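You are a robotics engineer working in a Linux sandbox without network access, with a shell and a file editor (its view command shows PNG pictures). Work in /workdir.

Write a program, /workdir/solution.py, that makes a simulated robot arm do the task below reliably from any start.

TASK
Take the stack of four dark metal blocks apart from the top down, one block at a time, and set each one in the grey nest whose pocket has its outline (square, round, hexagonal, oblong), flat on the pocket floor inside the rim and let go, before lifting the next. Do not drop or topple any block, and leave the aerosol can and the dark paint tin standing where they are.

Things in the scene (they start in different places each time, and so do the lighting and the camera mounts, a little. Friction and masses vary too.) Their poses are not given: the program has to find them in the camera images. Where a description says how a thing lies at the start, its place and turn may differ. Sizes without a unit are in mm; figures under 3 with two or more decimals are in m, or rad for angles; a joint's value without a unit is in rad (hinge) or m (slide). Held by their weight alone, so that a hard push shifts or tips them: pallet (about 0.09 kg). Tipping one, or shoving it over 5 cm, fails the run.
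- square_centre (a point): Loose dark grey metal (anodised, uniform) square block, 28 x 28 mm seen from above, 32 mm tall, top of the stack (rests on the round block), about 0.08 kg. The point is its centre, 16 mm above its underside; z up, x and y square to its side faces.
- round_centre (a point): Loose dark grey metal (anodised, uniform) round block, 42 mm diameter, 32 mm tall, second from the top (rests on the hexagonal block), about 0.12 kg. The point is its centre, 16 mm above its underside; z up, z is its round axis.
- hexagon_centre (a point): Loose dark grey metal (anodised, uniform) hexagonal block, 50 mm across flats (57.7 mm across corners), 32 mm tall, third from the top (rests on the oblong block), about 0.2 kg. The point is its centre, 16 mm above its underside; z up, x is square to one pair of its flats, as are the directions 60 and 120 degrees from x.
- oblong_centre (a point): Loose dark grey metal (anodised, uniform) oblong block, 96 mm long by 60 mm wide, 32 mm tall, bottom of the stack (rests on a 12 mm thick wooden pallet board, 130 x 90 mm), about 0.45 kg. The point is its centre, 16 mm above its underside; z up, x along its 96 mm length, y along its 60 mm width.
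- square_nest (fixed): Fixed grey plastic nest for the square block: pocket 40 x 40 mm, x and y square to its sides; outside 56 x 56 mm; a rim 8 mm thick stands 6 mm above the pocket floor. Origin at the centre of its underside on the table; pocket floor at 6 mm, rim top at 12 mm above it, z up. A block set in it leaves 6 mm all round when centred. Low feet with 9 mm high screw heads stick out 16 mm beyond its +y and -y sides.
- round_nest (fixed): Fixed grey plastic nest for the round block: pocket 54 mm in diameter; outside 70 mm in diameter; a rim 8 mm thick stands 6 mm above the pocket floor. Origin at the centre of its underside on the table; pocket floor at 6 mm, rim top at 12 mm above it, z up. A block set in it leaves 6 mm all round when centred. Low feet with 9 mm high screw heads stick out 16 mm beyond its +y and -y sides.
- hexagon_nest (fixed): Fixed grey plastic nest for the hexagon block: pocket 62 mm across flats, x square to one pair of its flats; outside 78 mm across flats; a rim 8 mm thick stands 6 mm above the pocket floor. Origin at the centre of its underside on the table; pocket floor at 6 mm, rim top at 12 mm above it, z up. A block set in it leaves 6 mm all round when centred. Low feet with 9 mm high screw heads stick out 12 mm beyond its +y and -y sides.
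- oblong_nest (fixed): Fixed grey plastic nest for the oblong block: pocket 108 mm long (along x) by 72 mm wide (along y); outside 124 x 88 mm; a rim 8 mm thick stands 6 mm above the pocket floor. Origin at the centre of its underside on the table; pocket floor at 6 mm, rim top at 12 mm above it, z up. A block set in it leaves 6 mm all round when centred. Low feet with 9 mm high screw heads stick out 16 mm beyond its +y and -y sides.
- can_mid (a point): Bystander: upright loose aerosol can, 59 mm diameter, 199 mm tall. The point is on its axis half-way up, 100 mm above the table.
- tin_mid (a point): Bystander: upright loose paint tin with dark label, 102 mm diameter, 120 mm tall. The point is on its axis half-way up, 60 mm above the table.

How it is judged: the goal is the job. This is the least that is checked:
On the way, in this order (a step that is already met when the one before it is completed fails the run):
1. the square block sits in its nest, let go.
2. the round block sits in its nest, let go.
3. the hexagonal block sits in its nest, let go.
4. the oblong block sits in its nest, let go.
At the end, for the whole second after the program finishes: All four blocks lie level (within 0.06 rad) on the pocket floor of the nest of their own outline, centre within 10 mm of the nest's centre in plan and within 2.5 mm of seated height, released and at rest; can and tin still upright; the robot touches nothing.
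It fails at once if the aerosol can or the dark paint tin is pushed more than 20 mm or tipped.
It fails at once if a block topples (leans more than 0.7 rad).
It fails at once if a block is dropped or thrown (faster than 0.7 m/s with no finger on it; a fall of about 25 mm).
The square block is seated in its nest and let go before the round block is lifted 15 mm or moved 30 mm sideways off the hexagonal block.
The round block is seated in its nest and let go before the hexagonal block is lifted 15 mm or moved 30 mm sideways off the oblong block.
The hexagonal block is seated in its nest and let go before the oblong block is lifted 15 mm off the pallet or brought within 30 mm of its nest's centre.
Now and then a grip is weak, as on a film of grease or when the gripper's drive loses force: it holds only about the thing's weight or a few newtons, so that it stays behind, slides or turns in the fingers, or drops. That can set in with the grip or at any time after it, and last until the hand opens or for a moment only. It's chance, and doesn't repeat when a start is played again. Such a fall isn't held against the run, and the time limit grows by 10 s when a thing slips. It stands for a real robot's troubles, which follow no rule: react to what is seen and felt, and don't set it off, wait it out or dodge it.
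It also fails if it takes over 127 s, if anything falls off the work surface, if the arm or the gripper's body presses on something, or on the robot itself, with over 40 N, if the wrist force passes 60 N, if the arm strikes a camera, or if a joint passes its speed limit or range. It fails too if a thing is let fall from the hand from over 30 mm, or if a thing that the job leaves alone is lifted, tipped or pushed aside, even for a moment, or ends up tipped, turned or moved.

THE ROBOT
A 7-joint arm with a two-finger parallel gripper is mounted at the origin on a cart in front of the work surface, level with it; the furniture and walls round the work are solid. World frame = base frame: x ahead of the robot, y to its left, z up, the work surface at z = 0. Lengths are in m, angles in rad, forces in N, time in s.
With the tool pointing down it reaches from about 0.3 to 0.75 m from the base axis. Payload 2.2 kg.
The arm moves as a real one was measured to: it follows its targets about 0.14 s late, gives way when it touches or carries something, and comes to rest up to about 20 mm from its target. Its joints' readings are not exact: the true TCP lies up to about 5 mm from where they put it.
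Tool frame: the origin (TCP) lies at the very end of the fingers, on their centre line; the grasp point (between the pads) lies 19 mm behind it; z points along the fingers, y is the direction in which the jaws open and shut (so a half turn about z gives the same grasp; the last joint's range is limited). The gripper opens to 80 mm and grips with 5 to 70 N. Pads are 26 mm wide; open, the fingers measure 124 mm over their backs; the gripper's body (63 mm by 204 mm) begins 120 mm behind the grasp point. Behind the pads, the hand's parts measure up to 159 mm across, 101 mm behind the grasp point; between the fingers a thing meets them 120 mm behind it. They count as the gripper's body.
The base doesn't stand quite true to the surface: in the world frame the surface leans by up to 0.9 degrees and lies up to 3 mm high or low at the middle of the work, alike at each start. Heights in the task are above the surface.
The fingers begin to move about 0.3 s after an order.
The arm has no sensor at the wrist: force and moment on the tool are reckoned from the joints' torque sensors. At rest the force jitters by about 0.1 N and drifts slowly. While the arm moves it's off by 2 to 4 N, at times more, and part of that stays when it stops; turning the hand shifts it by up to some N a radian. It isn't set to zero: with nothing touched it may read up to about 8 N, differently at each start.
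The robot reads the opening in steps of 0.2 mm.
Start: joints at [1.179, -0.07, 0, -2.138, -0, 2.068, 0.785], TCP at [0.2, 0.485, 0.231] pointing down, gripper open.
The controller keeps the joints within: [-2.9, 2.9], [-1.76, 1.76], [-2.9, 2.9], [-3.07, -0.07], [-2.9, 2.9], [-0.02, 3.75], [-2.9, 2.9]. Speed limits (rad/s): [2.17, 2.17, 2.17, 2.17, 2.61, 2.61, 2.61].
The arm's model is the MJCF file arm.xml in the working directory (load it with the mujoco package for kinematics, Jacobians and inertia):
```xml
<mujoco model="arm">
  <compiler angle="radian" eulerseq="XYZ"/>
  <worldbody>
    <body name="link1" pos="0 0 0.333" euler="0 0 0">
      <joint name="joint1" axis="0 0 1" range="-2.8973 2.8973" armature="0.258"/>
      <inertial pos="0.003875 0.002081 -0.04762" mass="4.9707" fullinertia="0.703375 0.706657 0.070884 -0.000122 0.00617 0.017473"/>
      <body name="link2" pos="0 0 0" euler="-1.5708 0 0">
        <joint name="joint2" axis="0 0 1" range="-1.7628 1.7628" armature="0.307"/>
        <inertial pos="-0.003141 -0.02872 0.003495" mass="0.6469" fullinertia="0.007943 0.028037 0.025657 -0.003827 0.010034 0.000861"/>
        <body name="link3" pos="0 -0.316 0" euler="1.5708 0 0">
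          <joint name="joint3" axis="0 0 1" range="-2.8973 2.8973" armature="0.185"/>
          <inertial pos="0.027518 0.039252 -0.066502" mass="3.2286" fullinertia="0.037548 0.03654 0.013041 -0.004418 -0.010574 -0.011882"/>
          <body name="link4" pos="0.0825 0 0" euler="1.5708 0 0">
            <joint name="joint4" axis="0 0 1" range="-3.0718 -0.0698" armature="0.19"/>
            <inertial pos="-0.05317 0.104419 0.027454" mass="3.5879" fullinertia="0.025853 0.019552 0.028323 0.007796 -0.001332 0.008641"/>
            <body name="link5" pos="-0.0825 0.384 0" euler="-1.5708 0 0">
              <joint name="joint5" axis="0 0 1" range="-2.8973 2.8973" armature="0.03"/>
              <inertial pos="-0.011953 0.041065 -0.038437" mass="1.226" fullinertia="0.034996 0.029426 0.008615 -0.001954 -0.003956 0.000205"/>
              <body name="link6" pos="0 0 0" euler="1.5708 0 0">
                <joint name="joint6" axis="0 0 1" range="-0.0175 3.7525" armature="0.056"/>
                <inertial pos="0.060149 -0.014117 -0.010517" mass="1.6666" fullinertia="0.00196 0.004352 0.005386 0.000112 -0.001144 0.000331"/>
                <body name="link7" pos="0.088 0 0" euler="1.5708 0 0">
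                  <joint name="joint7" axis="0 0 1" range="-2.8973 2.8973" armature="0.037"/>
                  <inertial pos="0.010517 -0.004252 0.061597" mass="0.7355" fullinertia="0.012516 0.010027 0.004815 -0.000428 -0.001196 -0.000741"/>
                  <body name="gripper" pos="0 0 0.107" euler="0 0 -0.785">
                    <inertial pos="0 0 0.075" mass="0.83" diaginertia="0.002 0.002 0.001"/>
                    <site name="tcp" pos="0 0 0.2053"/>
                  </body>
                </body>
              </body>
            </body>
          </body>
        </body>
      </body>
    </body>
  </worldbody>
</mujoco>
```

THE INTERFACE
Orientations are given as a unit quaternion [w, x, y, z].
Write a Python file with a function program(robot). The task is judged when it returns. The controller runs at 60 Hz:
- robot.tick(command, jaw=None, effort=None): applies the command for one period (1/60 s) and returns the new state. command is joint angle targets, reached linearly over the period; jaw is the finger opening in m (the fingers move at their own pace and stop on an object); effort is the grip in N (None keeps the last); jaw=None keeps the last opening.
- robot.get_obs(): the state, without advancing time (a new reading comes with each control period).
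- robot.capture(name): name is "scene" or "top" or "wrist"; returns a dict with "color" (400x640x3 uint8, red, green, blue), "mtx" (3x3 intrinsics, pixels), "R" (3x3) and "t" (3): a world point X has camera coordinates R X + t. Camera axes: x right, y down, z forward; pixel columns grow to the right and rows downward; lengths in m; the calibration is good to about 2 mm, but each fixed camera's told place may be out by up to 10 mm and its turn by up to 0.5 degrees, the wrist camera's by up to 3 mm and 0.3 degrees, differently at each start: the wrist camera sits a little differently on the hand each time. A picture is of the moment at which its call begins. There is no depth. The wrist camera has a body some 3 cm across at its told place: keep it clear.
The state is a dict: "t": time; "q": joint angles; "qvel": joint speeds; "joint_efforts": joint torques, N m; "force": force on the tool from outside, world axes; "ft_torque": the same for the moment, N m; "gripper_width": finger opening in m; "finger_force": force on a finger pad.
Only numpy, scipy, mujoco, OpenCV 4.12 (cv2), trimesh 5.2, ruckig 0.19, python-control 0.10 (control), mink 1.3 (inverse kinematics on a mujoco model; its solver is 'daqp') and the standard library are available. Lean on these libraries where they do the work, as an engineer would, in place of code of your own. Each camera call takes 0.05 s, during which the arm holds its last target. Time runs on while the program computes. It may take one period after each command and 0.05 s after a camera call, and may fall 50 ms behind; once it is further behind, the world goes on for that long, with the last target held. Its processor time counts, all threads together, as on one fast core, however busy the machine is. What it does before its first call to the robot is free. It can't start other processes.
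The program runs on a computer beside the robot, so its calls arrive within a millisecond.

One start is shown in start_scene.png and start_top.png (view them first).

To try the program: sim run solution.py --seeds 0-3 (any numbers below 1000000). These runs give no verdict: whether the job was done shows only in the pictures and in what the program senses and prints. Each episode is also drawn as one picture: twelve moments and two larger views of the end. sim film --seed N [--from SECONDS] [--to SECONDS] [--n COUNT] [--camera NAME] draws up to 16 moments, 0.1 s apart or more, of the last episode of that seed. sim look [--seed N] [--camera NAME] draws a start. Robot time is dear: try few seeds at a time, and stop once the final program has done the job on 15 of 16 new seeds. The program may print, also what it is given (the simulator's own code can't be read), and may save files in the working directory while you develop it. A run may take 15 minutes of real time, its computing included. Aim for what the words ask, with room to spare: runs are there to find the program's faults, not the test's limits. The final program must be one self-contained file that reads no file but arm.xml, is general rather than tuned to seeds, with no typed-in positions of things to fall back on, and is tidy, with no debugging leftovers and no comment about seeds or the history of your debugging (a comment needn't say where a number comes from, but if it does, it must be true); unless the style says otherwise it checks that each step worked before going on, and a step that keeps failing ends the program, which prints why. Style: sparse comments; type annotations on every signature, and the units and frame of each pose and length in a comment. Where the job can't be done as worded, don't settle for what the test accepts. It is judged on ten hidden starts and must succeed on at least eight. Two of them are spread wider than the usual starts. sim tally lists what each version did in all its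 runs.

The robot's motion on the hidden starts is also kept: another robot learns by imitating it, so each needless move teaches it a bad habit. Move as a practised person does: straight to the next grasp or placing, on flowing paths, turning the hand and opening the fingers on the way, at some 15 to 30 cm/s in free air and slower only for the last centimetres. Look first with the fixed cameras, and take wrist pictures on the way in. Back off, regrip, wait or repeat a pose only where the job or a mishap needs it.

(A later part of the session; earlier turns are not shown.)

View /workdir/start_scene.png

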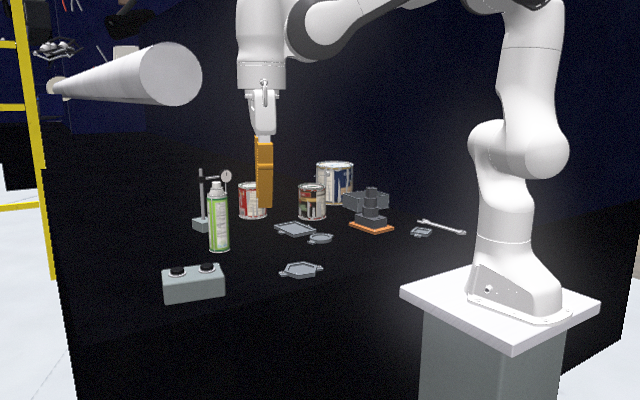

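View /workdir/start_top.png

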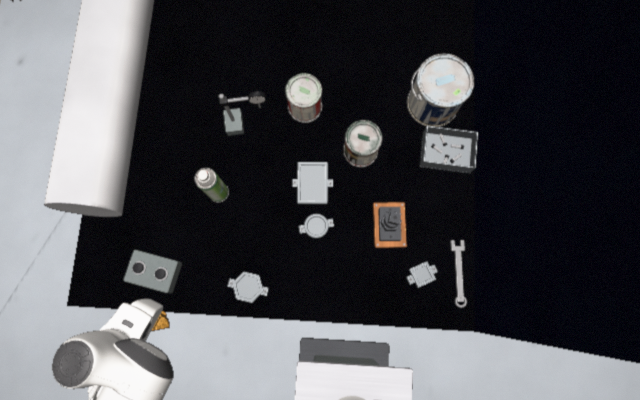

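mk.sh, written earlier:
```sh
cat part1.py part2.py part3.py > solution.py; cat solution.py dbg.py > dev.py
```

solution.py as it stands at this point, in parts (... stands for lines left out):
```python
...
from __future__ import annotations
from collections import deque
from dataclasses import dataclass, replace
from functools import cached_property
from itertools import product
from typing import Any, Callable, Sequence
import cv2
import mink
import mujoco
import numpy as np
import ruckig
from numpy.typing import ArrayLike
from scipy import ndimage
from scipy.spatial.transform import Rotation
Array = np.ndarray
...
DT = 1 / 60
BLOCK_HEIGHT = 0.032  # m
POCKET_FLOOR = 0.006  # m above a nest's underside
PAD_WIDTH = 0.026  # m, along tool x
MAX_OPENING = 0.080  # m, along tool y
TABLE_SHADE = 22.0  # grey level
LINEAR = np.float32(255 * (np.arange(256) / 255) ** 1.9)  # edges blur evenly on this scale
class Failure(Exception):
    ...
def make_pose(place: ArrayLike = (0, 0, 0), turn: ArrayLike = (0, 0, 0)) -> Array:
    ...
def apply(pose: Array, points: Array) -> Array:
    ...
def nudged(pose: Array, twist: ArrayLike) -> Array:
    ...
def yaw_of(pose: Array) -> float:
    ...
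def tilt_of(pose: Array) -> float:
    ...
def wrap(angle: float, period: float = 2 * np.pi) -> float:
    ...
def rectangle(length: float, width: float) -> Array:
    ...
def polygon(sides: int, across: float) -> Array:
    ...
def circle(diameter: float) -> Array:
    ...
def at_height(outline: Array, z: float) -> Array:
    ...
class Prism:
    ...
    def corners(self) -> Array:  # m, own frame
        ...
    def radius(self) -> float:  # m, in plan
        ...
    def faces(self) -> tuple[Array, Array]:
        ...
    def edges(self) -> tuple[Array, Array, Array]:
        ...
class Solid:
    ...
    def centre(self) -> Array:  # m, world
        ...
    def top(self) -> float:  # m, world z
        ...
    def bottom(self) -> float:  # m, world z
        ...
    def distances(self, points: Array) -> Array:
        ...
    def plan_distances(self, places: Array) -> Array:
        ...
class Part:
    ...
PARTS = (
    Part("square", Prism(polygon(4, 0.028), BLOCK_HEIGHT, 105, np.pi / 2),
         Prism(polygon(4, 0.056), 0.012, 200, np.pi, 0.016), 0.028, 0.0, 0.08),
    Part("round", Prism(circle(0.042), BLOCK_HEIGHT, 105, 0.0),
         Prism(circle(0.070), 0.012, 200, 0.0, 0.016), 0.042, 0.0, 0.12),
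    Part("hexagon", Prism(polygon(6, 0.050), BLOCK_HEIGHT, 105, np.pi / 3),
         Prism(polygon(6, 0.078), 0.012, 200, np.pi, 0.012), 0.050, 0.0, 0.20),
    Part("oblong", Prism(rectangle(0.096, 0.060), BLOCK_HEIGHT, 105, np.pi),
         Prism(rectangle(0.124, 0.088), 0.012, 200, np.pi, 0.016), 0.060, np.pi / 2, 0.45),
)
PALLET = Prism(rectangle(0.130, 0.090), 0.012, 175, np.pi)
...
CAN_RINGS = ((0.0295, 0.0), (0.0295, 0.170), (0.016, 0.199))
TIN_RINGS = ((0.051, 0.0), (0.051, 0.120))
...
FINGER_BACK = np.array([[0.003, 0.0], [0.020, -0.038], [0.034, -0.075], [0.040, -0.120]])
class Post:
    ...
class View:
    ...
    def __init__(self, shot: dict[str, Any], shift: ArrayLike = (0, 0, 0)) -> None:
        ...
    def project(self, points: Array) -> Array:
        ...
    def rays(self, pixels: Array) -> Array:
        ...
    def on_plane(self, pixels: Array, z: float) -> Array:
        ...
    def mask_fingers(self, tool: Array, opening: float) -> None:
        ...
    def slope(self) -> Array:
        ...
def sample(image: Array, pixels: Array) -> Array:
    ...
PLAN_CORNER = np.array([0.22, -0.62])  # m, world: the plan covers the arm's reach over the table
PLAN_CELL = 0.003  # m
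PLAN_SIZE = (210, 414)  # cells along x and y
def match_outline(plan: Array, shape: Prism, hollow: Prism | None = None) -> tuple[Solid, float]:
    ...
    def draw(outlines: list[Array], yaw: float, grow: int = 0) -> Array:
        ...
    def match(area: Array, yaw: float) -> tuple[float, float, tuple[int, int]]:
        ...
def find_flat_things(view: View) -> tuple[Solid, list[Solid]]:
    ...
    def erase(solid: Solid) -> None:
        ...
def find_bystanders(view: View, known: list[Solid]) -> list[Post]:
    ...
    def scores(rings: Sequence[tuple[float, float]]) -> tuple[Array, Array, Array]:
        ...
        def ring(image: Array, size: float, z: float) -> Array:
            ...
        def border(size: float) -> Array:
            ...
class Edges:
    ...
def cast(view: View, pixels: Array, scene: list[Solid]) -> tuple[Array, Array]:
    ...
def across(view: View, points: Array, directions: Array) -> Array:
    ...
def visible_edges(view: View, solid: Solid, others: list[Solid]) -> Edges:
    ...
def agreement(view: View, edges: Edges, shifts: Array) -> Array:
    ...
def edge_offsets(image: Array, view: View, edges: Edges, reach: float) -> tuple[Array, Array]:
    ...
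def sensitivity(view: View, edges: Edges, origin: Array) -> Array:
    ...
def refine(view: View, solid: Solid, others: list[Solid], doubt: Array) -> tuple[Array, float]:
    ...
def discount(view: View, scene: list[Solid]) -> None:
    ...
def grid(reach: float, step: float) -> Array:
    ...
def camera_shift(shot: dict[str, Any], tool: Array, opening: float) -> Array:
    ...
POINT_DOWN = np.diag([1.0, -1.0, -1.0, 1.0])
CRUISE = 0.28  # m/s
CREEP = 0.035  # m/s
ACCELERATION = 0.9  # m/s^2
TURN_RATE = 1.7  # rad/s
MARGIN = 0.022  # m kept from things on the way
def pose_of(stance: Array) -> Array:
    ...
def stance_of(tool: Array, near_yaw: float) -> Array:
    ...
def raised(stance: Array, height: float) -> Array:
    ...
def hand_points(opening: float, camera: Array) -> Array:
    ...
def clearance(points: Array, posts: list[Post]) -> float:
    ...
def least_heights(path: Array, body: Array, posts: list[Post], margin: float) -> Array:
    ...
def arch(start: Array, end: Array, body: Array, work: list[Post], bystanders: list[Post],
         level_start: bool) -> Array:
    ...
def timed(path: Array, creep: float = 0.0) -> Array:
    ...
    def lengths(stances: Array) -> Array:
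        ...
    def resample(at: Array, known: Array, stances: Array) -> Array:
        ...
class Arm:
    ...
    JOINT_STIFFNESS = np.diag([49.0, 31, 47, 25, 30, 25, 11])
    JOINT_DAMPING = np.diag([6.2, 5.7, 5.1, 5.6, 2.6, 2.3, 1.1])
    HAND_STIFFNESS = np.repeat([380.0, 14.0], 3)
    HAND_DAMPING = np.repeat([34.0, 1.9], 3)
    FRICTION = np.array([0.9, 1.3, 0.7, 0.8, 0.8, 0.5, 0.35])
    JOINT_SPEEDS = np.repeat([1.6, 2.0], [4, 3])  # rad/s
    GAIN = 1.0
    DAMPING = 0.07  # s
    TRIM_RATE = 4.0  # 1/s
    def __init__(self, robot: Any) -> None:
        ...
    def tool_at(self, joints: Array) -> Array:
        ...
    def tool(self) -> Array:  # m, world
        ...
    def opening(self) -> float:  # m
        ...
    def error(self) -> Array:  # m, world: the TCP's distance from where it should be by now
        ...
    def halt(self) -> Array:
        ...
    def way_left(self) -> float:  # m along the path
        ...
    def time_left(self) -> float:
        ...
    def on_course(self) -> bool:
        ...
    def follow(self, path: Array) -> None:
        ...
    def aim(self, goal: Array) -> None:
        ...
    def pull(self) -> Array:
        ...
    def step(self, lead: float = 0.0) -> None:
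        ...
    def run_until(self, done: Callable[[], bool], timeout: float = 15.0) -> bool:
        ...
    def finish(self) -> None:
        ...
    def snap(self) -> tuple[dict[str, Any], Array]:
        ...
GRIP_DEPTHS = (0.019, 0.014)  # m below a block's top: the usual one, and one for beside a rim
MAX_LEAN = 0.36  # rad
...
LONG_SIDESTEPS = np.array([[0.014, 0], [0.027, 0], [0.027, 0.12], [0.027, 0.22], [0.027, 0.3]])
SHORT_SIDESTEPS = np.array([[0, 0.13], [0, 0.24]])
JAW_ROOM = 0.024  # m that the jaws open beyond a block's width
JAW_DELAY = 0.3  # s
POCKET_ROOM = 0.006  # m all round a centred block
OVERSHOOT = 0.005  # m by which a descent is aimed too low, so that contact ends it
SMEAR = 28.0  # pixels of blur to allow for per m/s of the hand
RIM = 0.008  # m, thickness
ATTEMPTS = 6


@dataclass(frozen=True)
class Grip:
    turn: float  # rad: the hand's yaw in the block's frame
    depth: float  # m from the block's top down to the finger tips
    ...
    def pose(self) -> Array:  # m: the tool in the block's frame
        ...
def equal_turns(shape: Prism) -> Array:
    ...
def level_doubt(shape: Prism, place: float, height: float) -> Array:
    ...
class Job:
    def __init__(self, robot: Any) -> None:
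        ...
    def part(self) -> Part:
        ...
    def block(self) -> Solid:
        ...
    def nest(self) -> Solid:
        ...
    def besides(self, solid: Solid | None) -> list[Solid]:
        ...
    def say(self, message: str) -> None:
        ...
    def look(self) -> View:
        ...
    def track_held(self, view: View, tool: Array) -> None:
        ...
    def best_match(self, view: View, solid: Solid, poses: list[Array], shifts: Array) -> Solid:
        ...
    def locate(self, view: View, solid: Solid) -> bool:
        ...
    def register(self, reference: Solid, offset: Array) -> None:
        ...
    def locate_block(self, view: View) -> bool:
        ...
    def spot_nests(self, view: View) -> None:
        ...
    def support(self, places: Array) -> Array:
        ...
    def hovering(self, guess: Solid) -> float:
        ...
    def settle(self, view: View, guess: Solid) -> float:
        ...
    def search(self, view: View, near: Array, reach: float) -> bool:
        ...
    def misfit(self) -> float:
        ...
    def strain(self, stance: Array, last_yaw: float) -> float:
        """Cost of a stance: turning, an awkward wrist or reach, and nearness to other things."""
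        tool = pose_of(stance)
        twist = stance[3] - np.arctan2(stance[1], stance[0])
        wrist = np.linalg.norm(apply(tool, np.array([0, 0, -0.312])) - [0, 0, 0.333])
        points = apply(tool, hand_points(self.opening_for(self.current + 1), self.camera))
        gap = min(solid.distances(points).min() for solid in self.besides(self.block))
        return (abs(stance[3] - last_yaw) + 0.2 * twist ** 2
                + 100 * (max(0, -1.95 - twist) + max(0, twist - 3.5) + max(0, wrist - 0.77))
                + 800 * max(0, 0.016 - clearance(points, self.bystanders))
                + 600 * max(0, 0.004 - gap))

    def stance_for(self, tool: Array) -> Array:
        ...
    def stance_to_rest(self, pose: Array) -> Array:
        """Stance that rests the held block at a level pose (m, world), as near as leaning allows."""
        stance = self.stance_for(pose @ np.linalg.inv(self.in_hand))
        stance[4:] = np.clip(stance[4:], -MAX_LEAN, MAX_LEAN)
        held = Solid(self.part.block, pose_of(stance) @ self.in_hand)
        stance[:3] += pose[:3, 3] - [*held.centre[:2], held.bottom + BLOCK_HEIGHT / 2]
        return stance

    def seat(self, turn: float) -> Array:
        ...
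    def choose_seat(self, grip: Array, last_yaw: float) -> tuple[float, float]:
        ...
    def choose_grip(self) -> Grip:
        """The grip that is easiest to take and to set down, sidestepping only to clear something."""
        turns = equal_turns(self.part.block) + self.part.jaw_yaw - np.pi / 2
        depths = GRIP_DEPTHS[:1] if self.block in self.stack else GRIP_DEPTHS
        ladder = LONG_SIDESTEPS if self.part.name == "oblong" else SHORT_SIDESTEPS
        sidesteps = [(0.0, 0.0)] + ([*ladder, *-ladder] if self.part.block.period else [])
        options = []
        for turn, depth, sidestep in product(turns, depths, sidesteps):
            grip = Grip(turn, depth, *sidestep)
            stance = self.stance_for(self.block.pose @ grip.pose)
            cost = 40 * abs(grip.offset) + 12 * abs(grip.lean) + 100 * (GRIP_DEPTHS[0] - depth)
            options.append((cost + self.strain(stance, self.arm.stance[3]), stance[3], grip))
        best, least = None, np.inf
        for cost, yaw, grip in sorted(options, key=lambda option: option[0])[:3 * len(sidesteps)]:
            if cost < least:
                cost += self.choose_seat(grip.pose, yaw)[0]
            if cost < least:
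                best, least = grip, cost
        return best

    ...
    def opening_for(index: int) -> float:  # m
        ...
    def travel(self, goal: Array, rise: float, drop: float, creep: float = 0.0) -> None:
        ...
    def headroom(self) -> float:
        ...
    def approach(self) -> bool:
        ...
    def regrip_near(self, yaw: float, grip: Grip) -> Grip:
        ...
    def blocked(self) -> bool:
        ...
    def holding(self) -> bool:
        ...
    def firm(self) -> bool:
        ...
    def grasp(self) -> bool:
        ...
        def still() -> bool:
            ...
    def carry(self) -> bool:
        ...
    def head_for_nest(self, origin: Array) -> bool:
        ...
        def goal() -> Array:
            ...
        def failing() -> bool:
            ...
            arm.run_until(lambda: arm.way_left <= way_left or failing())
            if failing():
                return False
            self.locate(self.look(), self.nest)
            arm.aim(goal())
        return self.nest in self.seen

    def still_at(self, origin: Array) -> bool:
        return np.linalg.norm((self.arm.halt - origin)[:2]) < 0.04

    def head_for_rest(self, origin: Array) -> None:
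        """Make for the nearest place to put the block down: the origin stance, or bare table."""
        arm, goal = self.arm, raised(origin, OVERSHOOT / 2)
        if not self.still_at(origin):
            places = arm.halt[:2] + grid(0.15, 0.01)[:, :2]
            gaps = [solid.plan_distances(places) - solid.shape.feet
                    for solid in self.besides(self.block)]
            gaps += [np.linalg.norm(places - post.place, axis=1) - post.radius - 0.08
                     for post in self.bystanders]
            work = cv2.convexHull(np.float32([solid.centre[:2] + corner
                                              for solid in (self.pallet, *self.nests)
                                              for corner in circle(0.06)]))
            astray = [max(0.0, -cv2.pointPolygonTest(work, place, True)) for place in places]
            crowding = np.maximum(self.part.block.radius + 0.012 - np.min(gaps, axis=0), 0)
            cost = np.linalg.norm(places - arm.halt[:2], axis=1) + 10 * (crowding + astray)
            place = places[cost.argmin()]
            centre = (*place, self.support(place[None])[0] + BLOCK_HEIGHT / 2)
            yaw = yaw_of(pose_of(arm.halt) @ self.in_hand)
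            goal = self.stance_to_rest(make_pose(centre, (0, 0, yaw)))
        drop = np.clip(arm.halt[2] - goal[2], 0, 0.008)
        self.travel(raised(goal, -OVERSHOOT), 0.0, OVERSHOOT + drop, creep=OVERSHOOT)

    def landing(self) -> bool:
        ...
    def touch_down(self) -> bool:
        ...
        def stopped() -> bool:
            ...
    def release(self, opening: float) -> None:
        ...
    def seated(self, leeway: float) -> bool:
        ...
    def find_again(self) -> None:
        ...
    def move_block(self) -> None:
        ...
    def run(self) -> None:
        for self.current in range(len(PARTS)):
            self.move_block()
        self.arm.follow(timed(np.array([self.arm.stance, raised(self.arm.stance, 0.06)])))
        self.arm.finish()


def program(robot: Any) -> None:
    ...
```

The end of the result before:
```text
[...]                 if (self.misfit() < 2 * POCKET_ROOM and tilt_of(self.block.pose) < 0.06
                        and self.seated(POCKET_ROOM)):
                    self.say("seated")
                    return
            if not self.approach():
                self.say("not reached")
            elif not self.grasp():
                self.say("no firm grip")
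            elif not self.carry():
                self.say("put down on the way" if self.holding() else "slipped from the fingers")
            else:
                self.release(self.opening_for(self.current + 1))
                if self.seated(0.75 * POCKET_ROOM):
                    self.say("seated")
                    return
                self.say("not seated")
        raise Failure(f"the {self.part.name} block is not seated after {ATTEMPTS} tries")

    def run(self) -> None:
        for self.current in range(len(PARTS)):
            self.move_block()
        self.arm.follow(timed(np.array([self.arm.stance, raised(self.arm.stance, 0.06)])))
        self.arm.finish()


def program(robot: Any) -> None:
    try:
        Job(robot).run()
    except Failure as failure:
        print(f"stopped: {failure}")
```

```bash
cd /workdir; python - <<'E'
def rep(s,a,b):
    assert a in s,a
    return s.replace(a,b)
s=open('part3.py').read()
s=rep(s,"at a level pose (m, world), as near as leaning allows.","at a level pose (m, world), within MAX_LEAN.")
s=rep(s,"The grip that is easiest to take and to set down, sidestepping","The grip easiest to take and to set down, sidestepping")
s=rep(s,"        for self.current in range(len(PARTS)):\n","        for index in range(len(PARTS)):\n            self.current = index\n")
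s=rep(s,"np.clip(arm.halt[2] - goal[2], 0, 0.008)","np.clip(arm.halt[2] - goal[2], 0, 0.016)")
s=rep(s,"apply(tool, np.array([0, 0, -0.312])) - [0, 0, 0.333]","apply(tool, WRIST) - SHOULDER")
s=rep(s,"ATTEMPTS = 6","WRIST = np.array([0, 0, -0.312])  # m, tool frame\nSHOULDER = np.array([0, 0, 0.333])  # m, world\nATTEMPTS = 6")
s=rep(s,"    def still_at(self, origin: Array) -> bool:\n","    def still_at(self, origin: Array) -> bool:\n        \"\"\"Whether the hand could yet stop about over the origin stance.\"\"\"\n")
open('part3.py','w').write(s)
E
sh mk.sh; awk 'length>100{print FNR}' solution.py; python - <<'E'
import ast,re
s=open('/workdir/solution.py').read();t=ast.parse(s)
for n in ast.walk(t):
    if isinstance(n,ast.FunctionDef):
        if n.returns is None or any(a.annotation is None and a.arg!='self' for a in n.args.args):print('ann',n.name)
        if len(re.findall(r'\b'+n.name+r'\b',s))<2:print('unused',n.name)
for w in set(re.findall(r'^([A-Z_]+) =',s,re.M))|{'Sequence','Callable','replace'}:
    if len(re.findall(r'\b'+w+r'\b',s))<2:print('unused',w)
E
sim run solution.py --seeds 5000-5015 > final.txt; grep -v 'drawn\|printed' final.txt
```

```text
unused program
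seed 5000: ran (21.09 s, 0.16 s of it while the program computed)
  peaks (forces smoothed over 0.04 s; joint_speed as a share of its limit): {'wrist_N': 7.2, 'joint_speed': 0.53}
      5.5 s  square block: seated
     10.2 s  round block: seated
     14.7 s  hexagon block: seated
     19.0 s  oblong block: seated
seed 5001: ran (30.82 s, 0.14 s of it while the program computed)
  peaks (forces smoothed over 0.04 s; joint_speed as a share of its limit): {'wrist_N': 7.34, 'joint_speed': 0.43}
      5.1 s  square block: put down on the way
      9.6 s  square block: seated
     13.2 s  round block: put down on the way
     17.5 s  round block: seated
     23.0 s  hexagon block: seated
     28.7 s  oblong block: seated
seed 5002: ran (22.97 s, 0.13 s of it while the program computed)
  peaks (forces smoothed over 0.04 s; joint_speed as a share of its limit): {'wrist_N': 7.52, 'joint_speed': 0.57}
      3.7 s  square block: put down on the way
      7.4 s  square block: seated
     12.1 s  round block: seated
     16.7 s  hexagon block: seated
     20.8 s  oblong block: seated
seed 5003: ran (23.99 s, 0.14 s of it while the program computed)
  peaks (forces smoothed over 0.04 s; joint_speed as a share of its limit): {'wrist_N': 7.89, 'joint_speed': 0.43}
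      5.6 s  square block: seated
     11.6 s  round block: seated
     17.0 s  hexagon block: seated
     21.9 s  oblong block: seated
seed 5004: ran (24.78 s, 0.15 s of it while the program computed)
  peaks (forces smoothed over 0.04 s; joint_speed as a share of its limit): {'wrist_N': 7.02, 'joint_speed': 0.61}
      4.1 s  square block: put down on the way
      7.8 s  square block: seated
     12.9 s  round block: seated
     18.0 s  hexagon block: seated
     22.6 s  oblong block: seated
seed 5005: ran (23.86 s, 0.14 s of it while the program computed)
  peaks (forces smoothed over 0.04 s; joint_speed as a share of its limit): {'wrist_N': 8.98, 'joint_speed': 0.53}
      6.8 s  square block: seated
     12.4 s  round block: seated
     17.2 s  hexagon block: seated
     21.7 s  oblong block: seated
seed 5006: ran (23.03 s, 0.13 s of it while the program computed)
  peaks (forces smoothed over 0.04 s; joint_speed as a share of its limit): {'wrist_N': 8.46, 'joint_speed': 0.59}
      5.5 s  square block: seated
     10.7 s  round block: seated
     15.5 s  hexagon block: seated
     20.9 s  oblong block: seated
seed 5007: ran (20.96 s, 0.12 s of it while the program computed)
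  peaks (forces smoothed over 0.04 s; joint_speed as a share of its limit): {'wrist_N': 7.97, 'joint_speed': 0.54}
      5.5 s  square block: seated
     10.0 s  round block: seated
     14.5 s  hexagon block: seated
     18.8 s  oblong block: seated
seed 5008: ran (22.85 s, 0.13 s of it while the program computed)
  peaks (forces smoothed over 0.04 s; joint_speed as a share of its limit): {'wrist_N': 7.41, 'joint_speed': 0.43}
      5.3 s  square block: seated
     10.0 s  round block: seated
     15.0 s  hexagon block: seated
     20.7 s  oblong block: seated
seed 5009: ran (22.41 s, 0.14 s of it while the program computed)
  peaks (forces smoothed over 0.04 s; joint_speed as a share of its limit): {'wrist_N': 7.83, 'joint_speed': 0.66}
      5.3 s  square block: seated
     10.1 s  round block: seated
     15.4 s  hexagon block: seated
     20.3 s  oblong block: seated
seed 5010: ran (23.42 s, 0.14 s of it while the program computed)
  peaks (forces smoothed over 0.04 s; joint_speed as a share of its limit): {'wrist_N': 8.42, 'joint_speed': 0.33}
      6.7 s  square block: seated
     12.2 s  round block: seated
     16.9 s  hexagon block: seated
     21.3 s  oblong block: seated
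seed 5011: ran (22.63 s, 0.13 s of it while the program computed)
  peaks (forces smoothed over 0.04 s; joint_speed as a share of its limit): {'wrist_N': 9.39, 'joint_speed': 0.66}
      4.0 s  square block: the grip faltered
      5.8 s  square block: seated
     11.2 s  round block: seated
     15.6 s  hexagon block: seated
     20.5 s  oblong block: seated
seed 5012: ran (27.01 s, 0.12 s of it while the program computed)
  peaks (forces smoothed over 0.04 s; joint_speed as a share of its limit): {'wrist_N': 7.16, 'joint_speed': 0.35}
      6.8 s  square block: seated
      9.4 s  round block: put down on the way
     13.5 s  round block: seated
     18.8 s  hexagon block: seated
     24.9 s  oblong block: seated
seed 5013: ran (21.69 s, 0.12 s of it while the program computed)
  peaks (forces smoothed over 0.04 s; joint_speed as a share of its limit): {'wrist_N': 9.15, 'joint_speed': 0.64}
      5.9 s  square block: seated
     10.5 s  round block: seated
     14.9 s  hexagon block: seated
     19.6 s  oblong block: seated
seed 5014: ran (28.5 s, 0.12 s of it while the program computed)
  peaks (forces smoothed over 0.04 s; joint_speed as a share of its limit): {'wrist_N': 5.74, 'joint_speed': 0.57}
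      6.9 s  square block: seated
      9.5 s  round block: the grip faltered
     13.3 s  round block: seated
     20.1 s  hexagon block: seated
     26.4 s  oblong block: seated
seed 5015: ran (26.08 s, 0.15 s of it while the program computed)
  peaks (forces smoothed over 0.04 s; joint_speed as a share of its limit): {'wrist_N': 9.81, 'joint_speed': 0.46}
      8.3 s  square block: seated
     13.6 s  round block: seated
     18.7 s  hexagon block: seated
     23.9 s  oblong block: seated
16 run
```

```bash
cd /workdir; python - <<'E'
import re,cv2,numpy as np
f=re.findall(r'picture: (\S+)',open('final.txt').read());I=[cv2.imread(x) for x in f]
T=[cv2.resize(i[675+40:675+390,600+130:600+500],None,fx=1.3,fy=1.3,interpolation=cv2.INTER_CUBIC) for i in I]
cv2.imwrite('m.png',np.vstack([np.hstack(T[i:i+4]) for i in range(0,16,4)]))
c=lambda i,y,x:cv2.resize(i[y+80:y+185,x+60:x+220],None,fx=3,fy=2.3,interpolation=cv2.INTER_CUBIC)
T=[np.hstack([c(i,0,0),c(i,450,900)]) for i in I]
cv2.imwrite('m2.png',cv2.convertScaleAbs(np.vstack([np.hstack(T[i:i+2]) for i in range(0,16,2)]),alpha=1.7))
E
sim tally | tail -25
```

View /workdir/m.png

View /workdir/m2.png

```text
version 1, grab.py: 12 runs, on seeds 0-11; peak wrist force 0 N, highest fall 0 mm, largest shift of a thing to be left alone 0 mm
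version 2, ex.py: 1 runs, on seeds 5; peak wrist force 2 N, highest fall 0 mm, largest shift of a thing to be left alone 0 mm
version 3, dev.py: 1 runs, on seeds 5; peak wrist force 4 N, highest fall 0 mm, largest shift of a thing to be left alone 0 mm
version 4, dev.py: 1 runs, on seeds 5; peak wrist force 8 N, highest fall 0 mm, largest shift of a thing to be left alone 0 mm
version 5, dev.py: 6 runs, on seeds 0-4,10; peak wrist force 13 N, highest fall 0 mm, largest shift of a thing to be left alone 0 mm
version 6, dev.py: 6 runs, on seeds 6-11; peak wrist force 24 N, highest fall 0 mm, largest shift of a thing to be left alone 0 mm
version 7, dev.py: 8 runs, on seeds 2,9-15; peak wrist force 13 N, highest fall 0 mm, largest shift of a thing to be left alone 0 mm
version 8, dev.py: 9 runs, on seeds 10,15-22; peak wrist force 10 N, highest fall 0 mm, largest shift of a thing to be left alone 0 mm
version 9, dev2.py: 2 runs, on seeds 20-21; peak wrist force 10 N, highest fall 0 mm, largest shift of a thing to be left alone 0 mm
version 10, dev.py: 6 runs, on seeds 102,121,146,148,164,172; peak wrist force 11 N, highest fall 0 mm, largest shift of a thing to be left alone 0 mm
version 11, dev2.py: 1 runs, on seeds 6; peak wrist force 11 N, highest fall 11 mm, largest shift of a thing to be left alone 0 mm
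version 12, solution.py as it stands: 16 runs, on seeds 5000-5015; peak wrist force 10 N, highest fall 0 mm, largest shift of a thing to be left alone 0 mm
```

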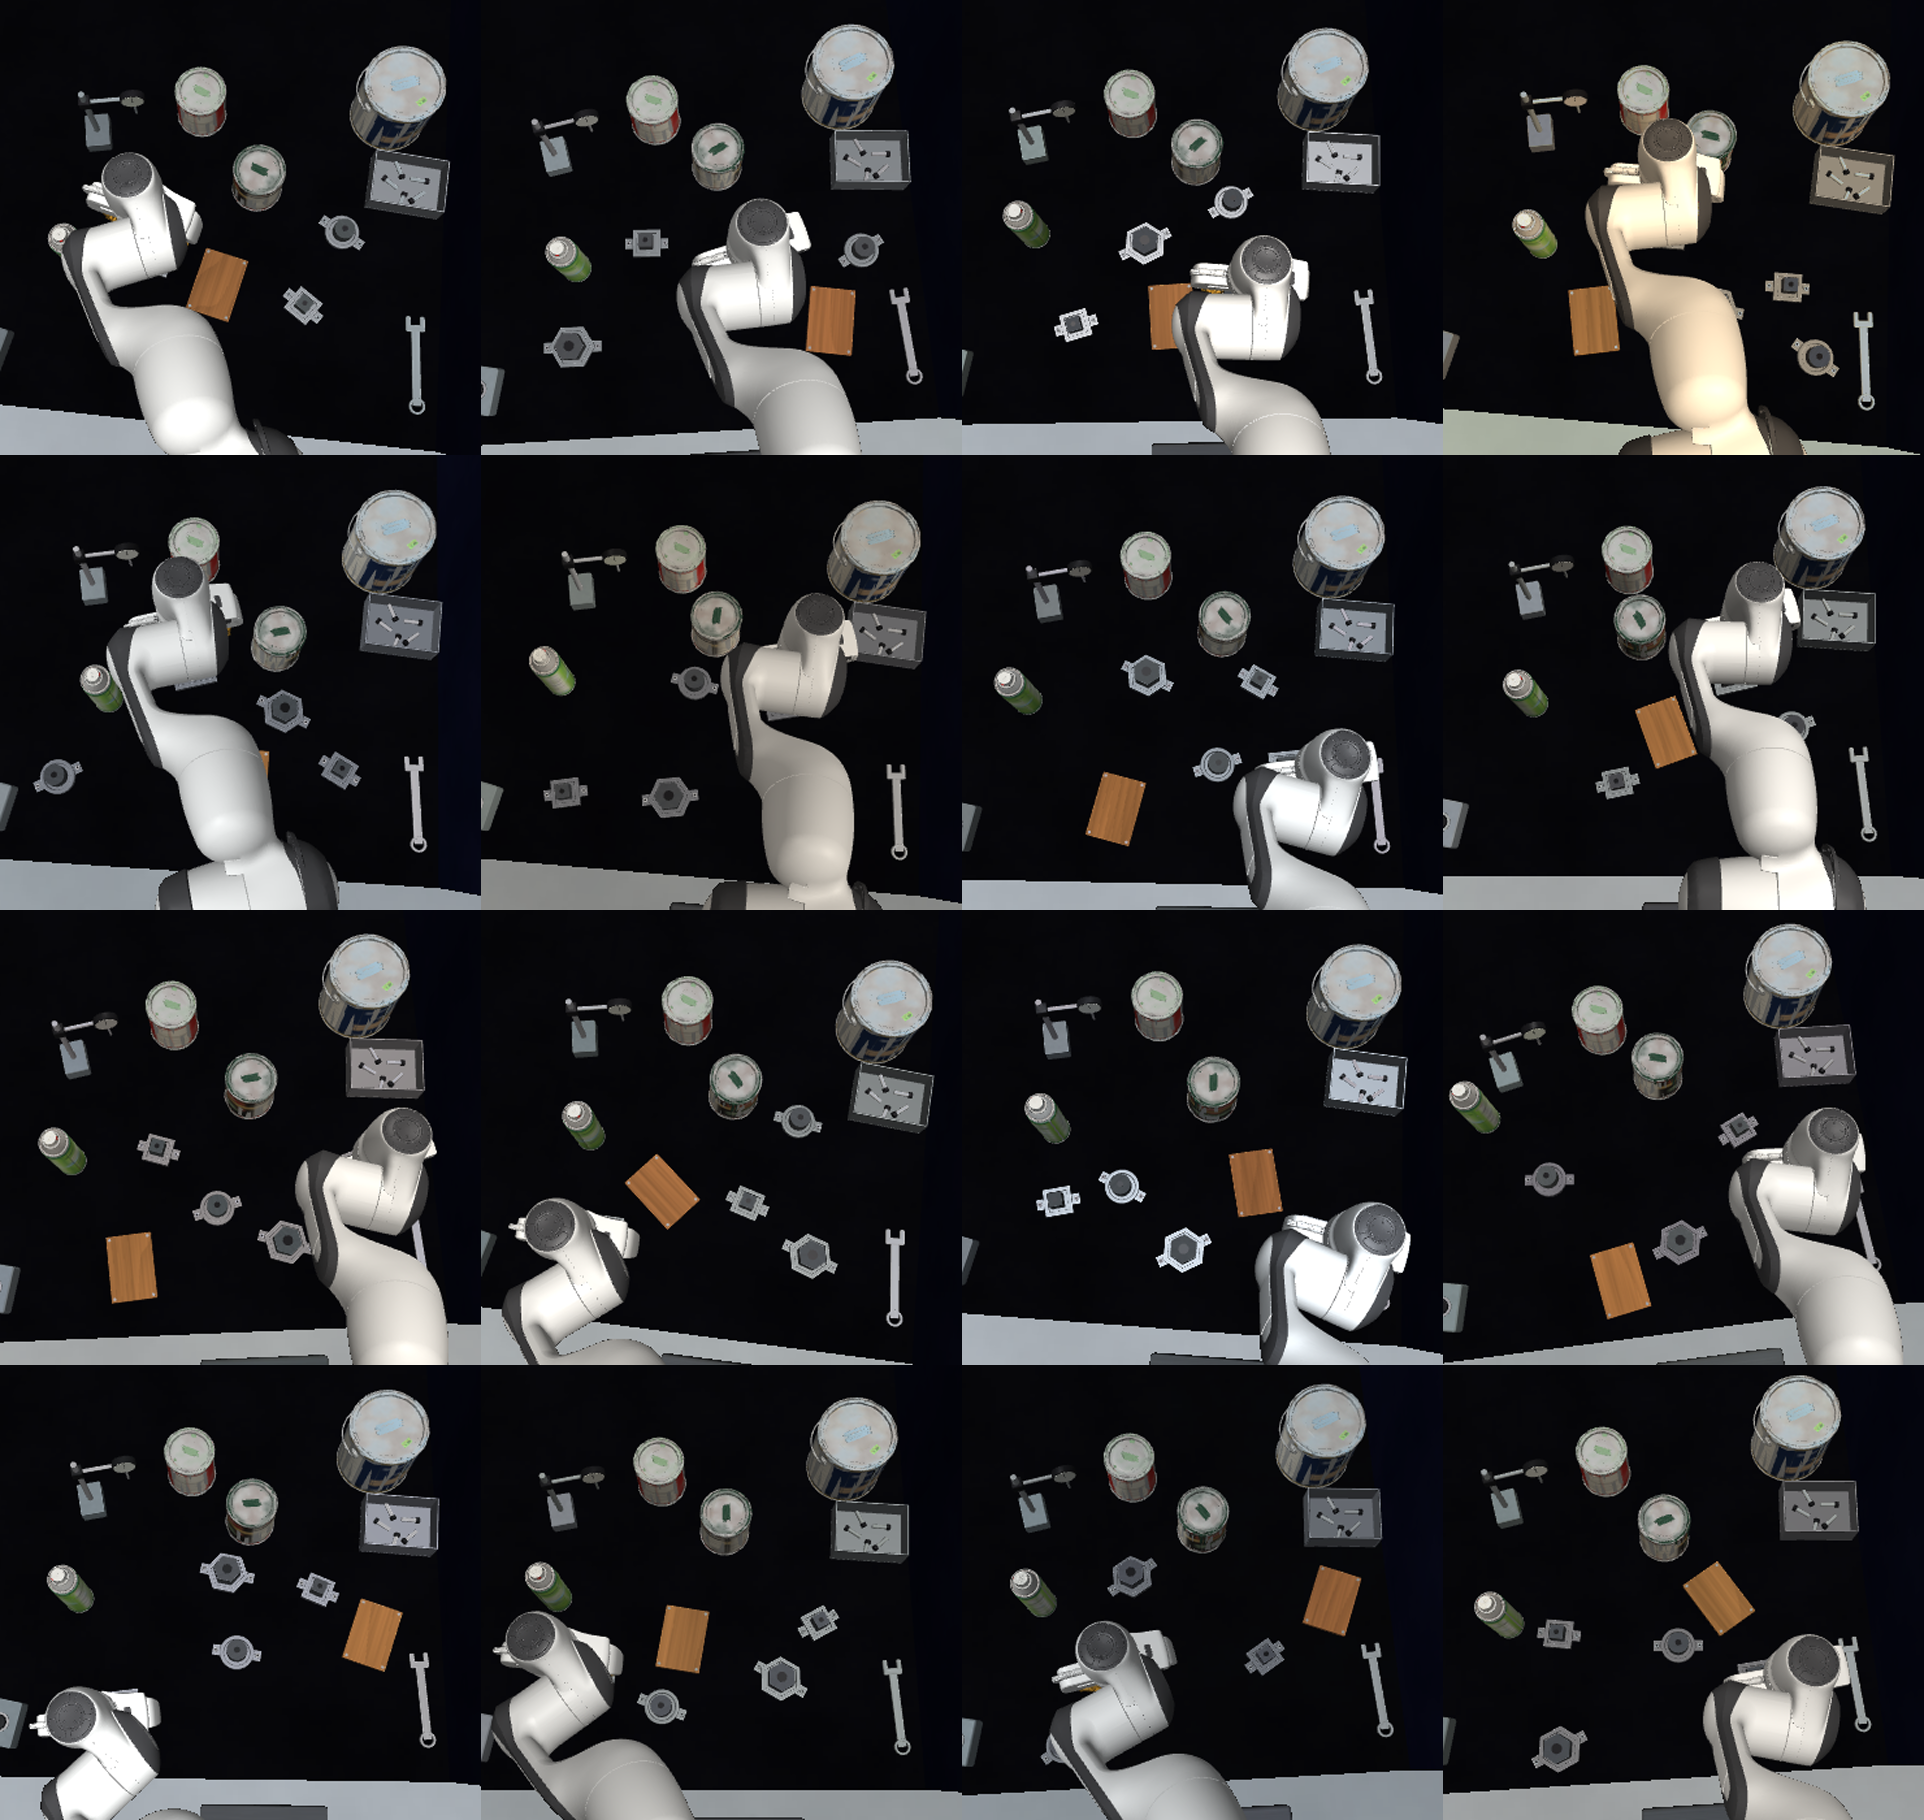

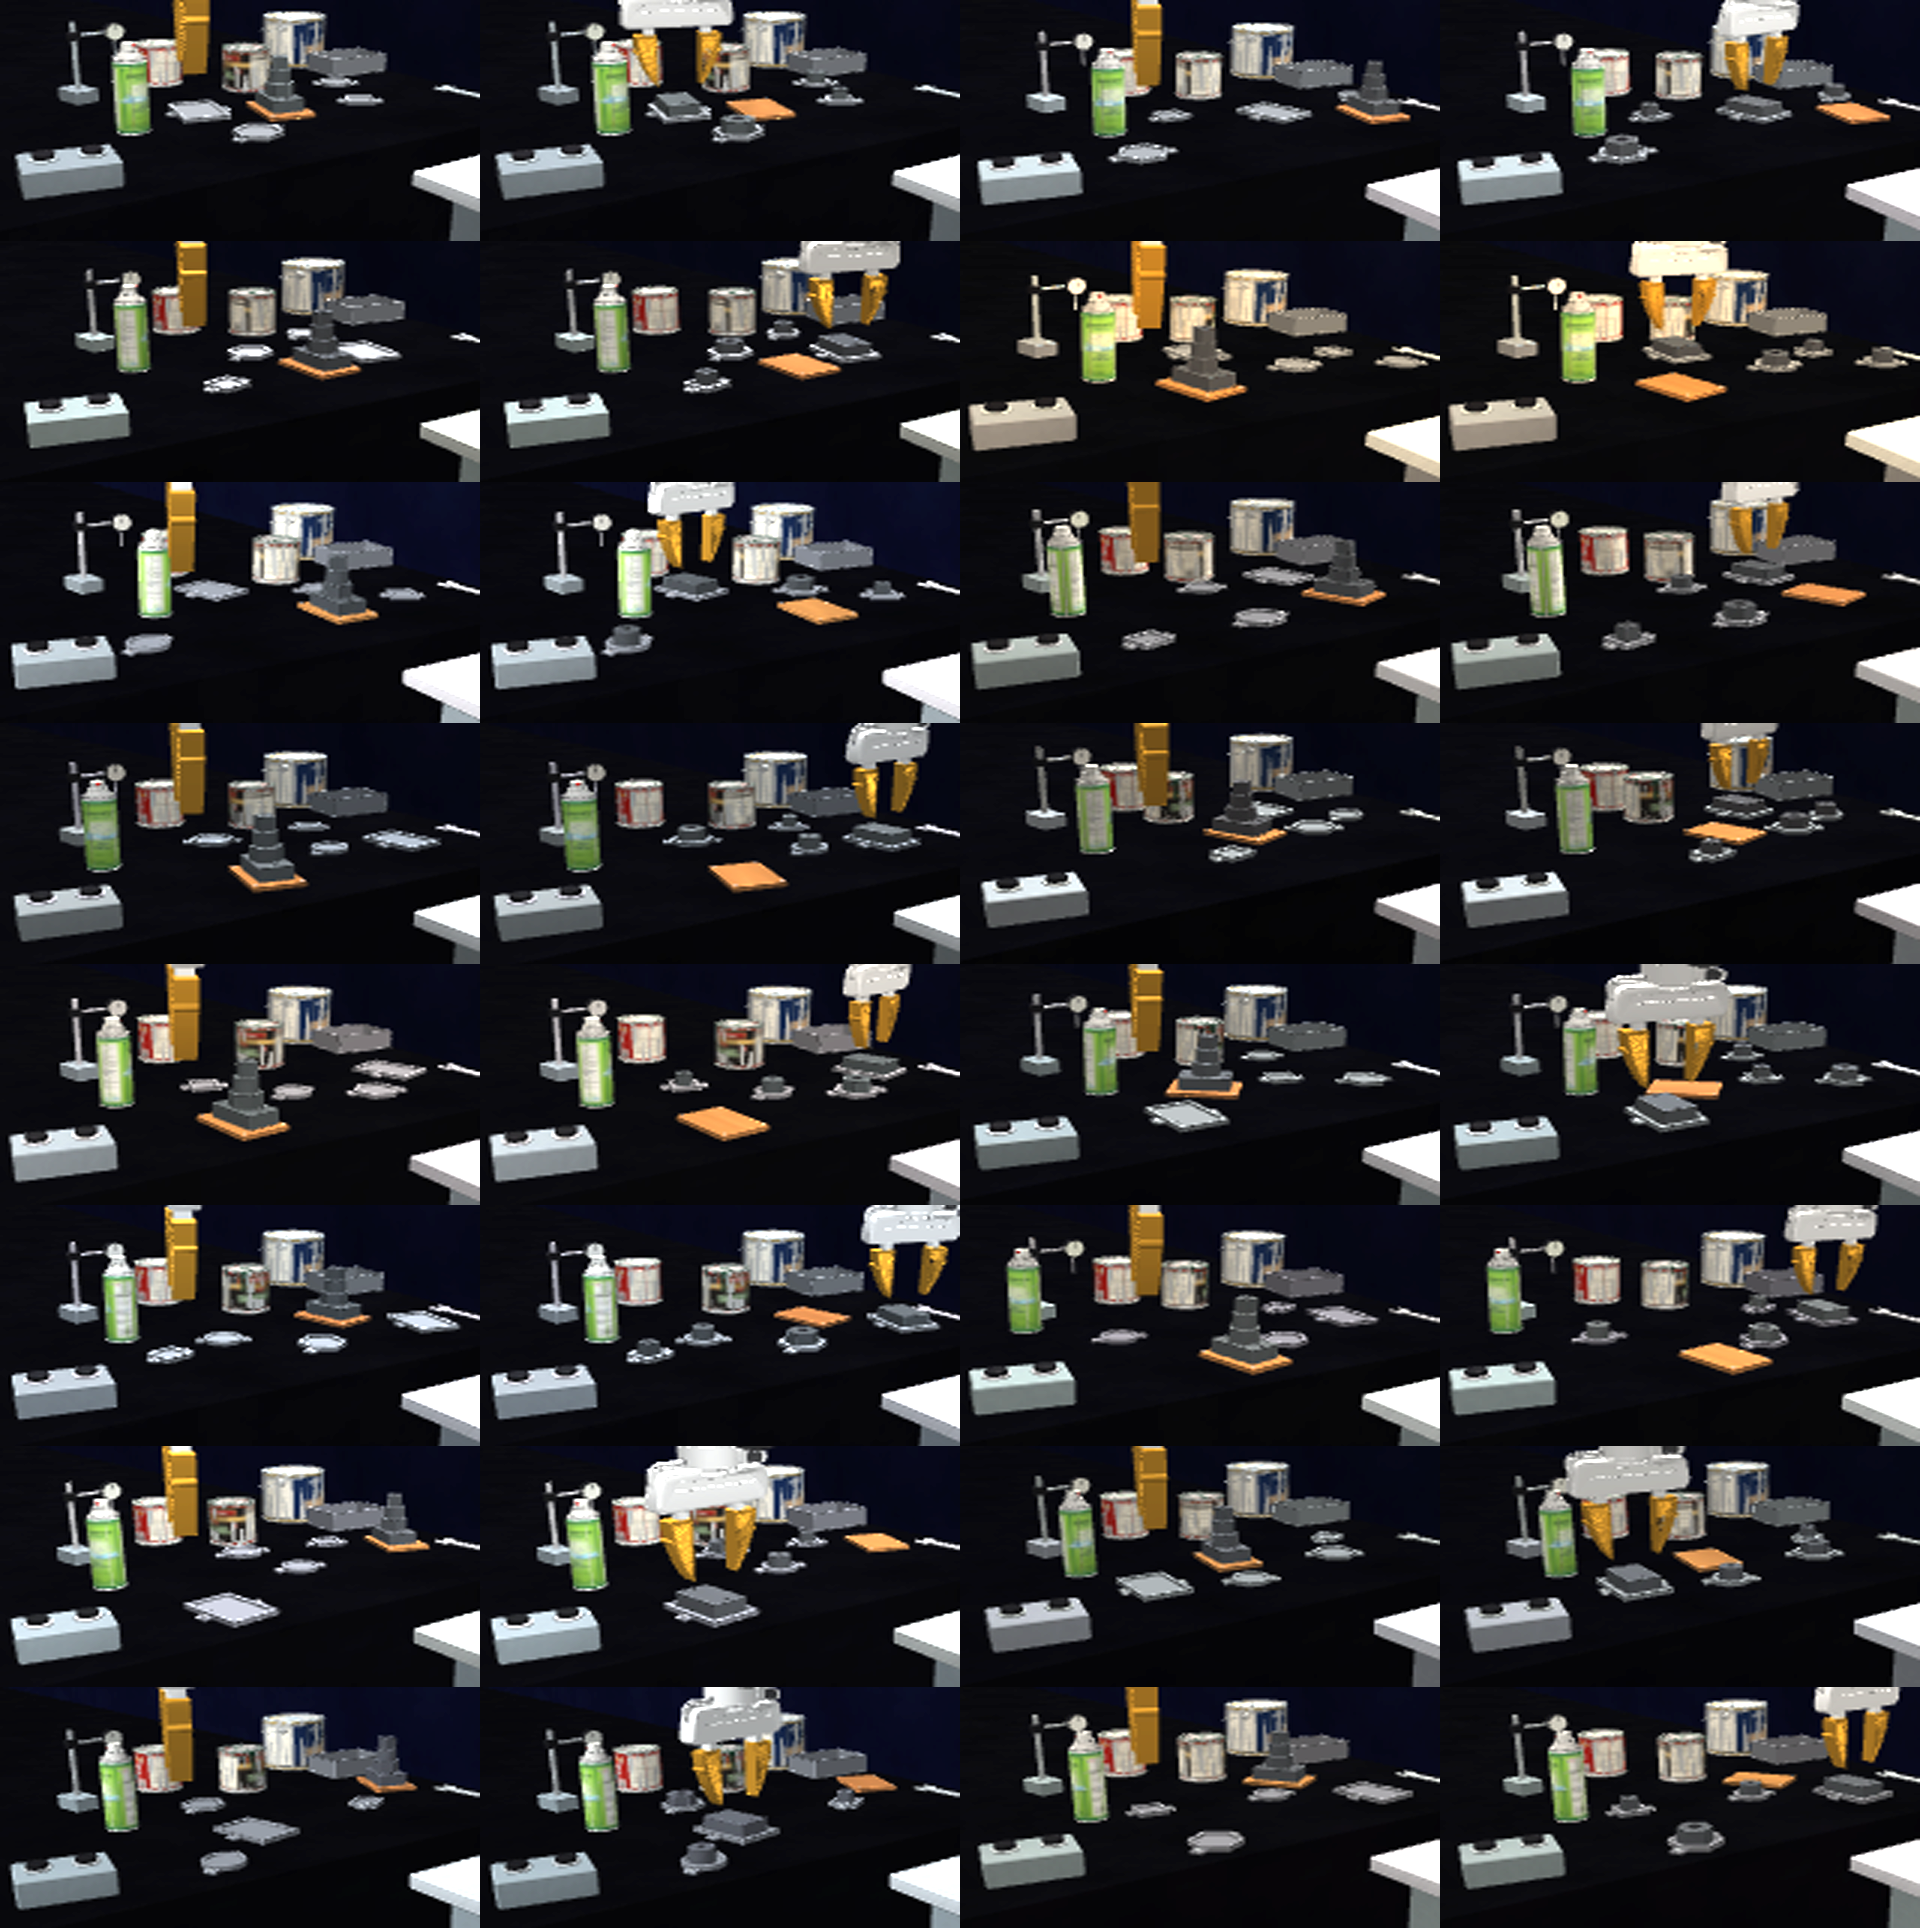

